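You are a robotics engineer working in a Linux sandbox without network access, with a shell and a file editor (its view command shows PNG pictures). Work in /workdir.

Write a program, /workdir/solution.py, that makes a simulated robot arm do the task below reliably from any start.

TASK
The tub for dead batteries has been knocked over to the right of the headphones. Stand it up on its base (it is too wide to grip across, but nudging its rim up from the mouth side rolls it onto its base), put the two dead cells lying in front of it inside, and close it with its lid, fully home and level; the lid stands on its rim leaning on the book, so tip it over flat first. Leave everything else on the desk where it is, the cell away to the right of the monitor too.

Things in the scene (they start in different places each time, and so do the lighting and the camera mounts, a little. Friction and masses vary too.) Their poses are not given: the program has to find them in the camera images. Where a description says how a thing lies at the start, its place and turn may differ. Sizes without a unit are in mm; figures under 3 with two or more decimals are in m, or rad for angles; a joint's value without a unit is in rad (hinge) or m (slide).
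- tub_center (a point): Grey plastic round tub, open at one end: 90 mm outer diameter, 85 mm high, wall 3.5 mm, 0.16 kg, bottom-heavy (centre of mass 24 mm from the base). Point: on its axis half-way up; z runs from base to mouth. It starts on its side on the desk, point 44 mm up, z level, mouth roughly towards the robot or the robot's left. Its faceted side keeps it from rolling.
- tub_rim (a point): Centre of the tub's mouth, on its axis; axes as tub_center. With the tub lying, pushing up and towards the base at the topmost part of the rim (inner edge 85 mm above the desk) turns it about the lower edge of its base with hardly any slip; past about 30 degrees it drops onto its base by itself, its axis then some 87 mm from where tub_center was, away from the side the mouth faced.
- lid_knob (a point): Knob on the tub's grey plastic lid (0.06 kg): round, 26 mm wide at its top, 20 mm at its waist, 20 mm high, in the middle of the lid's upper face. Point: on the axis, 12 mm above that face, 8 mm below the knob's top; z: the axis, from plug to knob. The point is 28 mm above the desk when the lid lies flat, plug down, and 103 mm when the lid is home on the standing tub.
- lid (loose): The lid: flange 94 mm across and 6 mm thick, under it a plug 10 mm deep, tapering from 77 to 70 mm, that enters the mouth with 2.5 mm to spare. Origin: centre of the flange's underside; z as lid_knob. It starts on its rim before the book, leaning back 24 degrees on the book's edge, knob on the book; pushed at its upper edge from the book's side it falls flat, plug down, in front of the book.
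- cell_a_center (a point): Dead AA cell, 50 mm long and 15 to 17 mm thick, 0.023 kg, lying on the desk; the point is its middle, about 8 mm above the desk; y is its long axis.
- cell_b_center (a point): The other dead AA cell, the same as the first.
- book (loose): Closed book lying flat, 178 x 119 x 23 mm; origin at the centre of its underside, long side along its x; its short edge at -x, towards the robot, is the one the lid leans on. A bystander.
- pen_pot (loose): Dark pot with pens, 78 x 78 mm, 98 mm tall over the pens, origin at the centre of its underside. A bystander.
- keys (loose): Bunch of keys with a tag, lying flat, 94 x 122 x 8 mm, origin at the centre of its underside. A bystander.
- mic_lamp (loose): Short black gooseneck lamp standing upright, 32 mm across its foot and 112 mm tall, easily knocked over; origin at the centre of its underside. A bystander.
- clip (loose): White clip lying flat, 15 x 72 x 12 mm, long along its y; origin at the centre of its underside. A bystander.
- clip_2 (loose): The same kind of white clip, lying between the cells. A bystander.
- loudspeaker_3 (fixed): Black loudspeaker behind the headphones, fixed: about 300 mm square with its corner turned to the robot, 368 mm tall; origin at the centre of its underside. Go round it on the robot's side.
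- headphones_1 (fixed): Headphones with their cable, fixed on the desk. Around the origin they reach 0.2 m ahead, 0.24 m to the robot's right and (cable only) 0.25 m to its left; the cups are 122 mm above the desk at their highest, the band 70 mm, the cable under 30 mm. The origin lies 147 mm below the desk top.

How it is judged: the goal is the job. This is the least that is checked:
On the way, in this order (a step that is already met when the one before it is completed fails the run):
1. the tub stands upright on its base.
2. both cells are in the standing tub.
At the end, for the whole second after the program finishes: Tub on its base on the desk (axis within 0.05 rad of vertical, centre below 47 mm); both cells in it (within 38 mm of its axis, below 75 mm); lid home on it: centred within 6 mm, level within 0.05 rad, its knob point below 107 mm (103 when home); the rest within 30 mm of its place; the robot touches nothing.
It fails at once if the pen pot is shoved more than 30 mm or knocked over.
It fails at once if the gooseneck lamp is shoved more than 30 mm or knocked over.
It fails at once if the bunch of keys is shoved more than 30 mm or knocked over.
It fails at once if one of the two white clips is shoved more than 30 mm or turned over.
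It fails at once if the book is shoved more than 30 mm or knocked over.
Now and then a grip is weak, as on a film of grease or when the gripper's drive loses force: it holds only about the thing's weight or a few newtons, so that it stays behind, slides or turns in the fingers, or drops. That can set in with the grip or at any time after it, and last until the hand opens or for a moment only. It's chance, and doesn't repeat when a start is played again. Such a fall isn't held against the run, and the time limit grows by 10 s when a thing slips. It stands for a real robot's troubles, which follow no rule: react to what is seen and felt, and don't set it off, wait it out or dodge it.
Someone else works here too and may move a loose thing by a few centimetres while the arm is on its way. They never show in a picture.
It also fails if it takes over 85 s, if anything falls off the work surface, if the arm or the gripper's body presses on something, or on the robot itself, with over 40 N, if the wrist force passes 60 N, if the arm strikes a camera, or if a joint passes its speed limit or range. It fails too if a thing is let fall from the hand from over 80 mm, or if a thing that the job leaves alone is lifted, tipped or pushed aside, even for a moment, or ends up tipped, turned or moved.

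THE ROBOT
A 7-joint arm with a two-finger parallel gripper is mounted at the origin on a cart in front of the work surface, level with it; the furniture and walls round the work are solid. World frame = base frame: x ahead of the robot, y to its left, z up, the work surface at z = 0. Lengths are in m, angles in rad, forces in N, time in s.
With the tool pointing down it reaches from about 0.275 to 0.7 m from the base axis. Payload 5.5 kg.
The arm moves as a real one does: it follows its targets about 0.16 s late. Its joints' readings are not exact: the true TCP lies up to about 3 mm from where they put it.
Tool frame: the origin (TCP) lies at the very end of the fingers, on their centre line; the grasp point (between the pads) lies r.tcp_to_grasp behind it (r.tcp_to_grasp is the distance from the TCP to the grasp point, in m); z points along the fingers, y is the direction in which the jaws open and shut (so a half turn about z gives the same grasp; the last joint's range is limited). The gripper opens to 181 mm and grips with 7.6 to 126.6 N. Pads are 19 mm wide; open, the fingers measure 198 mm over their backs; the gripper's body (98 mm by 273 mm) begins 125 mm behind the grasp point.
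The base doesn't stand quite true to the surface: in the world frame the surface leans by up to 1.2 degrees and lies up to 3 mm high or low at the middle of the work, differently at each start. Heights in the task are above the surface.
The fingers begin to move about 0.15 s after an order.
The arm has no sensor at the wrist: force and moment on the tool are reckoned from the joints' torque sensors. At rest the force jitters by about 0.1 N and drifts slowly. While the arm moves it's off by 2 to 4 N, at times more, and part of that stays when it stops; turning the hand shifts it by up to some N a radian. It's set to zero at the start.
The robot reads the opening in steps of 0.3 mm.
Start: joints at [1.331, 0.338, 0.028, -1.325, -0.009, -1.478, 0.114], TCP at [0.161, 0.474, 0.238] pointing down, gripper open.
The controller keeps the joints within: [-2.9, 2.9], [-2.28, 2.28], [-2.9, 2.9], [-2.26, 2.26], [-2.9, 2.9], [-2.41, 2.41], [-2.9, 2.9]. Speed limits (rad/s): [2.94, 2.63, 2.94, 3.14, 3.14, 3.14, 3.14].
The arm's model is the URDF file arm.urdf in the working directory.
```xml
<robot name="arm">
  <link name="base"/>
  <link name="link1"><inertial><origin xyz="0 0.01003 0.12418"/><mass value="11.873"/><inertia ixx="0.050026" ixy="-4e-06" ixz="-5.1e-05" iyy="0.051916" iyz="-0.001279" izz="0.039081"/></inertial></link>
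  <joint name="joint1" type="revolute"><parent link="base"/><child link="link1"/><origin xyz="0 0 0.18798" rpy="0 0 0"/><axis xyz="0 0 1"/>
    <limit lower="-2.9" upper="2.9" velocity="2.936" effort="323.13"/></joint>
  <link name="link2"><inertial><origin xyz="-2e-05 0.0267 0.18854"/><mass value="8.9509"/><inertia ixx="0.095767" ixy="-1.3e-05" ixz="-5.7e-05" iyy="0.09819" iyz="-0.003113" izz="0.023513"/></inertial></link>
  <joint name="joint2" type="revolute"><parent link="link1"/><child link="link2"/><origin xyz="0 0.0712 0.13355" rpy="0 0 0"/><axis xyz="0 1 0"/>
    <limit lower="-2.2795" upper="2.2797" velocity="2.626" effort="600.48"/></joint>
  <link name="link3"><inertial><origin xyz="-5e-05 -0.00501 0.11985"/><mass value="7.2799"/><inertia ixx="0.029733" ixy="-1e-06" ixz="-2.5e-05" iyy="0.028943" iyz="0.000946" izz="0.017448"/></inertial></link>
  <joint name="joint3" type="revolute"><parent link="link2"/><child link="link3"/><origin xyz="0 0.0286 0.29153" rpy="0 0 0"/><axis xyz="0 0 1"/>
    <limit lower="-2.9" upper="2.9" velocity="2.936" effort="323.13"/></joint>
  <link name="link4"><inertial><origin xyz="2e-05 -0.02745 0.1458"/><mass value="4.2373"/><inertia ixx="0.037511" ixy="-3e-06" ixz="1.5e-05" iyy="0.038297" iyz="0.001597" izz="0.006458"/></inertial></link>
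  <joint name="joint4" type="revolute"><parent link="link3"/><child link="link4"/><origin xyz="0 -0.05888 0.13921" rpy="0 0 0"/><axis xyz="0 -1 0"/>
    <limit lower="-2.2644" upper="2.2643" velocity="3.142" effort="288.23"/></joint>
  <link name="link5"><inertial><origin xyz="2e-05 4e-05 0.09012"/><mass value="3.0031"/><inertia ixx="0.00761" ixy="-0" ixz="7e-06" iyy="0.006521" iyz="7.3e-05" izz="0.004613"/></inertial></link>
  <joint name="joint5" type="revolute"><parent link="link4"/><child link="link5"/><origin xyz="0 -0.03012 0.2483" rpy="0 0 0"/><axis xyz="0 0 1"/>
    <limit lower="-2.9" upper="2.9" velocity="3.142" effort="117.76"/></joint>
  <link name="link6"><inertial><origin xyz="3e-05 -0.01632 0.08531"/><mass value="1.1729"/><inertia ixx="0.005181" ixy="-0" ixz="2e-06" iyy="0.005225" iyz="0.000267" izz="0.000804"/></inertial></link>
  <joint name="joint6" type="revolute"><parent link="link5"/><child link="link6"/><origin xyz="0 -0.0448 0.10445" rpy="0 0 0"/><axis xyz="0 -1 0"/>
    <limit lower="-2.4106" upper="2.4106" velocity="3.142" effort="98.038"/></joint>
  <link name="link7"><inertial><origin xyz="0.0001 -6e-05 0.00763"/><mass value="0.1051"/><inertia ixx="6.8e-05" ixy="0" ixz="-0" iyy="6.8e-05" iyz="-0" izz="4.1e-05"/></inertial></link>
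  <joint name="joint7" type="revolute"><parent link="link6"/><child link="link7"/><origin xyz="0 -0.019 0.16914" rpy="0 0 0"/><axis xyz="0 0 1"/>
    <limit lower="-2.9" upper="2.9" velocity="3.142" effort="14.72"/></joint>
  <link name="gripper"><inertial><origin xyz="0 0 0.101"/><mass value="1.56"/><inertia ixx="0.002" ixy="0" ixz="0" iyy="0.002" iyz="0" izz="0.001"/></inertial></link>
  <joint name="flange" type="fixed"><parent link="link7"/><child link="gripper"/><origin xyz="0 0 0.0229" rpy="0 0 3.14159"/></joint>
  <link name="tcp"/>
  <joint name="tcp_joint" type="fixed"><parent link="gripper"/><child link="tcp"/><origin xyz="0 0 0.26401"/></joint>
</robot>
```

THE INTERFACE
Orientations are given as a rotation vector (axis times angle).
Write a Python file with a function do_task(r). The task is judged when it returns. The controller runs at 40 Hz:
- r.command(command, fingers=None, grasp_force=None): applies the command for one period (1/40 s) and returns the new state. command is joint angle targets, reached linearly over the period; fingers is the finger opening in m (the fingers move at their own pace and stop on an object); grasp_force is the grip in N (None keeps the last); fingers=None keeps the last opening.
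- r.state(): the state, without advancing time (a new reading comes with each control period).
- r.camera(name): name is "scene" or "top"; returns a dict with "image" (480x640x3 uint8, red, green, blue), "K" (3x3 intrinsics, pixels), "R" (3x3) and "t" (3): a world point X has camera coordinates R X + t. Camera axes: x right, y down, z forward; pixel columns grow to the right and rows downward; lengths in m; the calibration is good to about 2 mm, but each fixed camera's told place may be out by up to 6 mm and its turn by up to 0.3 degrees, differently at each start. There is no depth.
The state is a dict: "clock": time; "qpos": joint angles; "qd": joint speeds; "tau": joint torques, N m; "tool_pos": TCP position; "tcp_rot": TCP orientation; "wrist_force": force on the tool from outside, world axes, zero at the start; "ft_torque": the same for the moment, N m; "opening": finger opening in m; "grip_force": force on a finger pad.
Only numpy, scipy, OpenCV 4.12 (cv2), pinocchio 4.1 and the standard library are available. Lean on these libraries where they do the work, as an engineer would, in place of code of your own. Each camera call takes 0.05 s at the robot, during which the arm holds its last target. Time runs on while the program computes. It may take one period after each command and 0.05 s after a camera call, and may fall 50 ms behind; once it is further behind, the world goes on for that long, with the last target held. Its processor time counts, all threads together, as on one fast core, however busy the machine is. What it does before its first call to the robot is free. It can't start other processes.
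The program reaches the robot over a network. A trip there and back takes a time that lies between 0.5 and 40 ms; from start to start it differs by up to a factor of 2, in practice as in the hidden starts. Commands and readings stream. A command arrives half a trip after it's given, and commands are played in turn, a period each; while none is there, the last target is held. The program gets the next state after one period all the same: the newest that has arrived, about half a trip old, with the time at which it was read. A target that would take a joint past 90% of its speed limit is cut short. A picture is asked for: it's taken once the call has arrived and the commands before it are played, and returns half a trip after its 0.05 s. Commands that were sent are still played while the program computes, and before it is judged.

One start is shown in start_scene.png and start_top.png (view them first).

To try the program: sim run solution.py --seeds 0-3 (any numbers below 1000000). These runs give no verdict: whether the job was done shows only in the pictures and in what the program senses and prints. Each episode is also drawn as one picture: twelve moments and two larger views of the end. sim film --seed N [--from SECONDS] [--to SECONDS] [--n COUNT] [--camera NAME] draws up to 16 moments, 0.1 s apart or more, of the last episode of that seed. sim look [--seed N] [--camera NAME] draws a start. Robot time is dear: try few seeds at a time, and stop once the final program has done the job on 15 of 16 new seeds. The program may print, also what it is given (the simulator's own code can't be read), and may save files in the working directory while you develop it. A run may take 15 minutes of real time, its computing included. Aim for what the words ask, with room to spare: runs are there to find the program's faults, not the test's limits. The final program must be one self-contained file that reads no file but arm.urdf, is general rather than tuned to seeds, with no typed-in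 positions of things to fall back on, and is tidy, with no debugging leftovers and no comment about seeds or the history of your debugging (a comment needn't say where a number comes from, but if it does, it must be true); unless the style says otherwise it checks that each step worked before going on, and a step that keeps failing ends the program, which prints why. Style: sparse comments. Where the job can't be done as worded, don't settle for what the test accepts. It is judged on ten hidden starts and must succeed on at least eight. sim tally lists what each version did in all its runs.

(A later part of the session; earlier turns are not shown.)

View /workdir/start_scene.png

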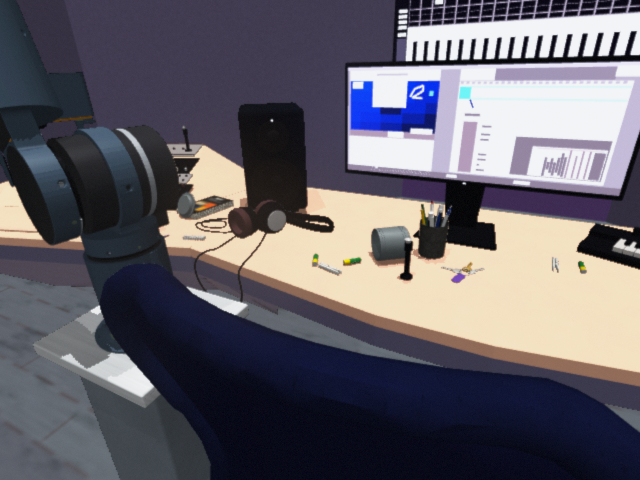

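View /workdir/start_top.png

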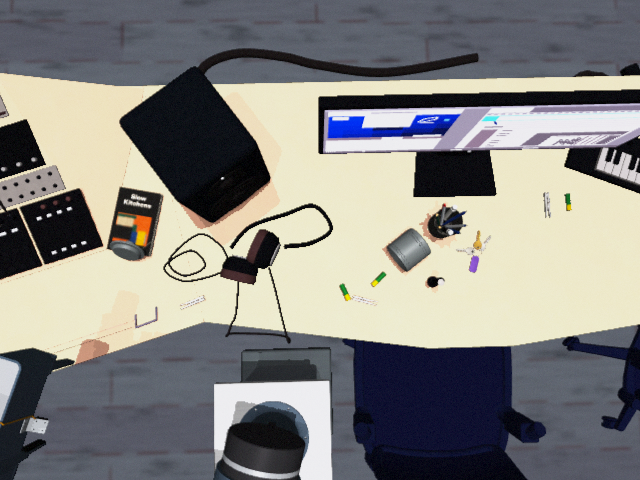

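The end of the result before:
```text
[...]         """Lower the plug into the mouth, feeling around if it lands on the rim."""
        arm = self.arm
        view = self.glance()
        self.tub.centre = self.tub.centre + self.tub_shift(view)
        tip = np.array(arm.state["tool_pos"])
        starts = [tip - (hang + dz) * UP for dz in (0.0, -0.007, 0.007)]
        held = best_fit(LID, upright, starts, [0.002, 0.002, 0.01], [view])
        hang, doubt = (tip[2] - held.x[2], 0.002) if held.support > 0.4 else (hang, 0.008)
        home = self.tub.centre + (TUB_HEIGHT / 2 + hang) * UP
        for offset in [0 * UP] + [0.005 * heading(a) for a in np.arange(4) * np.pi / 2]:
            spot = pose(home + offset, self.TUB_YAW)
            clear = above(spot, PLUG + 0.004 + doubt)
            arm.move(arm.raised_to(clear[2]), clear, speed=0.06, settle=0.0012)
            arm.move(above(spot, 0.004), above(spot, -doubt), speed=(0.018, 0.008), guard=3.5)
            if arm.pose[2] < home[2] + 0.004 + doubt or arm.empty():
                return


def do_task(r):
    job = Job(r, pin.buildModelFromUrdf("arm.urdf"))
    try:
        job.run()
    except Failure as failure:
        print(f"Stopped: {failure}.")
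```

```bash
cd /workdir && cat lk.py; cat t6.py; ls L | head -100; ls d | tail -20; sim tally | tail -30
```

```bash
cd /workdir && for s in 305 302; do sim look --seed $s --camera top; done; ls -t | head
```

```text
from off import *
base=pickle.load(open(sorted(glob.glob('d/g_*.pkl'))[0],'rb'))['top']
g0=cv2.cvtColor(base['image'],cv2.COLOR_RGB2GRAY)
def load(f):
    """start picture with a calibration recovered by registering it to a calibrated one"""
    im=cv2.imread(f)[...,::-1].copy(); g=cv2.cvtColor(im,cv2.COLOR_RGB2GRAY)
    W=np.eye(2,3,dtype='f4'); B=lambda a,s:cv2.GaussianBlur((a>150).astype('f4'),(0,0),s)
    for s in(10,3): _,W=cv2.findTransformECC(B(g0,s),B(g,s),W,cv2.MOTION_AFFINE,(3,40,1e-4))
    return dict(image=im,K=np.vstack([W,[0,0,1]])@base['K'],R=base['R'],t=base['t'])
if __name__=='__main__':
    S=[pickle.load(open(f,'rb'))['top'] for f in sorted(glob.glob('d/g_*.pkl'))]+[load(f) for f in sorted(glob.glob('L/t*.png'))]
    pickle.dump(S,open('d/tops.pk','wb')); print(len(S))
from off import *
import solution
bf=solution.best_fit; sup=[]
def b(*a,**k):
    f=bf(*a,**k); sup.append(round(float(f.support),2)); return f
solution.best_fit=b
S=pickle.load(open('d/tops.pk','rb')); R=[]; maps=[]; ns=0
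for k,c in enumerate(S):
    top=View(Camera(None,'top'),c); d=Desk()
    l=find_leaning_lid(top,d); ls=sup[-1]; l2=None;ls2=1
    tub=find_tub(top,top,d,None); ts=sup[-1]; cells=find_cells(top,d,tub); n=len(cells)
    if ls<.8 or ls2<.7 or ts<.85 or n!=2 or tub.standing: print(k,ls,l,ls2,l2,ts,tub,n)
    pl=lying(np.r_[tub.centre,tub.mouth]); own=footprint(top,TUB,*pl,0,.008); cl=Clutter(top,0,own)
    for c_ in cells:
        try:
            g=cell_grasp(Clutter(top,.006,footprint(top,CELL,*lying(np.r_[c_.centre,c_.axis]),.006,.005)),c_)
            if g[3]<.039 or g[2]>.02 or apart(g[0],c_.centre)>1e-4: print(k,'cell',g[0]-c_.centre,g[2:])
        except Failure as e: print(k,e)
    m=np.clip(top.on_plane(top.rgb,0),0,255).astype('u1')[...,::-1].copy(); m[cl.free==0]=(255,100,0); m[cl.free_above==0]=(0,0,255); m[cl.free_over_cables==0]=0
    if landing_margin(cl,tub.centre[None,:2],tub.mouth)[0]<=.012:
        ns+=1
        try:
            roomier_place(cl,tub); g=tub_grasp(cl,tub)
            if g[0]!=-.012: print(k,'grasp',g,tub)
        except Failure as e: print(k,e,tub)
    l=l if l is not None else l2
    if l is not None:
      if low_route(Clutter(top,0,own|footprint(top,LID,*leaning(l),0,.008)),l[:3]-.075*heading(l[3]),tub.centre) is None: print(k,'noroute')
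    if k in(1,43,10,13,14,47,69,73,36,60,40,57): maps.append(m[::-1,::-1][:,50:])
print(ns); cv2.imwrite('z1.png',np.vstack([np.hstack(maps[i:i+3]) for i in range(0,12,3)]))
f300.png
f301.png
f302.png
f303.png
f304.png
f305.png
f306.png
f307.png
t105.png
t200.png
t201.png
t202.png
t203.png
t204.png
t205.png
t206.png
t207.png
t208.png
t209.png
t210.png
t211.png
t212.png
t213.png
t214.png
t215.png
t216.png
t217.png
t218.png
t219.png
t220.png
t221.png
t222.png
t223.png
t224.png
t225.png
t226.png
t227.png
t228.png
t229.png
t230.png
t231.png
t232.png
t233.png
t234.png
t235.png
t236.png
t237.png
t238.png
t239.png
t240.png
t241.png
t242.png
t243.png
t244.png
t245.png
t246.png
t247.png
t248.png
t249.png
t250.png
t251.png
t252.png
t253.png
t254.png
t255.png
t256.png
t257.png
t258.png
t259.png
u300.png
u303.png
r_21567287.pkl
r_21781988.pkl
r_22039727.pkl
r_22210557.pkl
r_22212078.pkl
r_22398098.pkl
r_22398357.pkl
r_22402132.pkl
r_22404336.pkl
r_22530381.pkl
r_22534158.pkl
r_22635844.pkl
r_22837242.pkl
r_22845100.pkl
r_23520115.pkl
r_23526623.pkl
r_23538930.pkl
r_23541754.pkl
r_23550997.pkl
tops.pk
versions 1-4: 16 runs
version 5, dev.py: 1 runs, on seeds 4; peak wrist force 0 N, highest fall 0 mm, largest shift of a thing to be left alone 0 mm
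version 6, dev.py: 1 runs, on seeds 4; peak wrist force 66 N, highest fall 6 mm, largest shift of a thing to be left alone 0 mm
version 7, dev.py: 1 runs, on seeds 0; peak wrist force 40 N, highest fall 13 mm, largest shift of a thing to be left alone 0 mm
version 8, dev.py: 2 runs, on seeds 1-2; peak wrist force 24 N, highest fall 13 mm, largest shift of a thing to be left alone 0 mm
version 9, dev.py: 4 runs, on seeds 3-6; peak wrist force 37 N, highest fall 14 mm, largest shift of a thing to be left alone 0 mm
version 10, dev.py: 2 runs, on seeds 7-8; peak wrist force 26 N, highest fall 21 mm, largest shift of a thing to be left alone 0 mm
version 11, dev2.py: 1 runs, on seeds 9; peak wrist force 19 N, highest fall 10 mm, largest shift of a thing to be left alone 0 mm
version 12, dev.py: 2 runs, on seeds 10-11; peak wrist force 10 N, highest fall 19 mm, largest shift of a thing to be left alone 0 mm
version 13, solution.py: 6 runs, on seeds 100-105; peak wrist force 62 N, highest fall 14 mm, largest shift of a thing to be left alone 0 mm
version 14, g1.py: 1 runs, on seeds 100; peak wrist force 0 N, highest fall 0 mm, largest shift of a thing to be left alone 0 mm
version 15, dev.py: 5 runs, on seeds 100,105,220,227,241; peak wrist force 14 N, highest fall 16 mm, largest shift of a thing to be left alone 0 mm
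version 16, solution.py as it stands: 8 runs, on seeds 300-307; peak wrist force 17 N, highest fall 13 mm, largest shift of a thing to be left alone 3 mm
```

```text
picture: /workdir/pics/look_67.png
picture: /workdir/pics/look_68.png
pics
v16.py
z0.png
L
o105.txt
d
o100.txt
o227.txt
o241.txt
o220.txt
```

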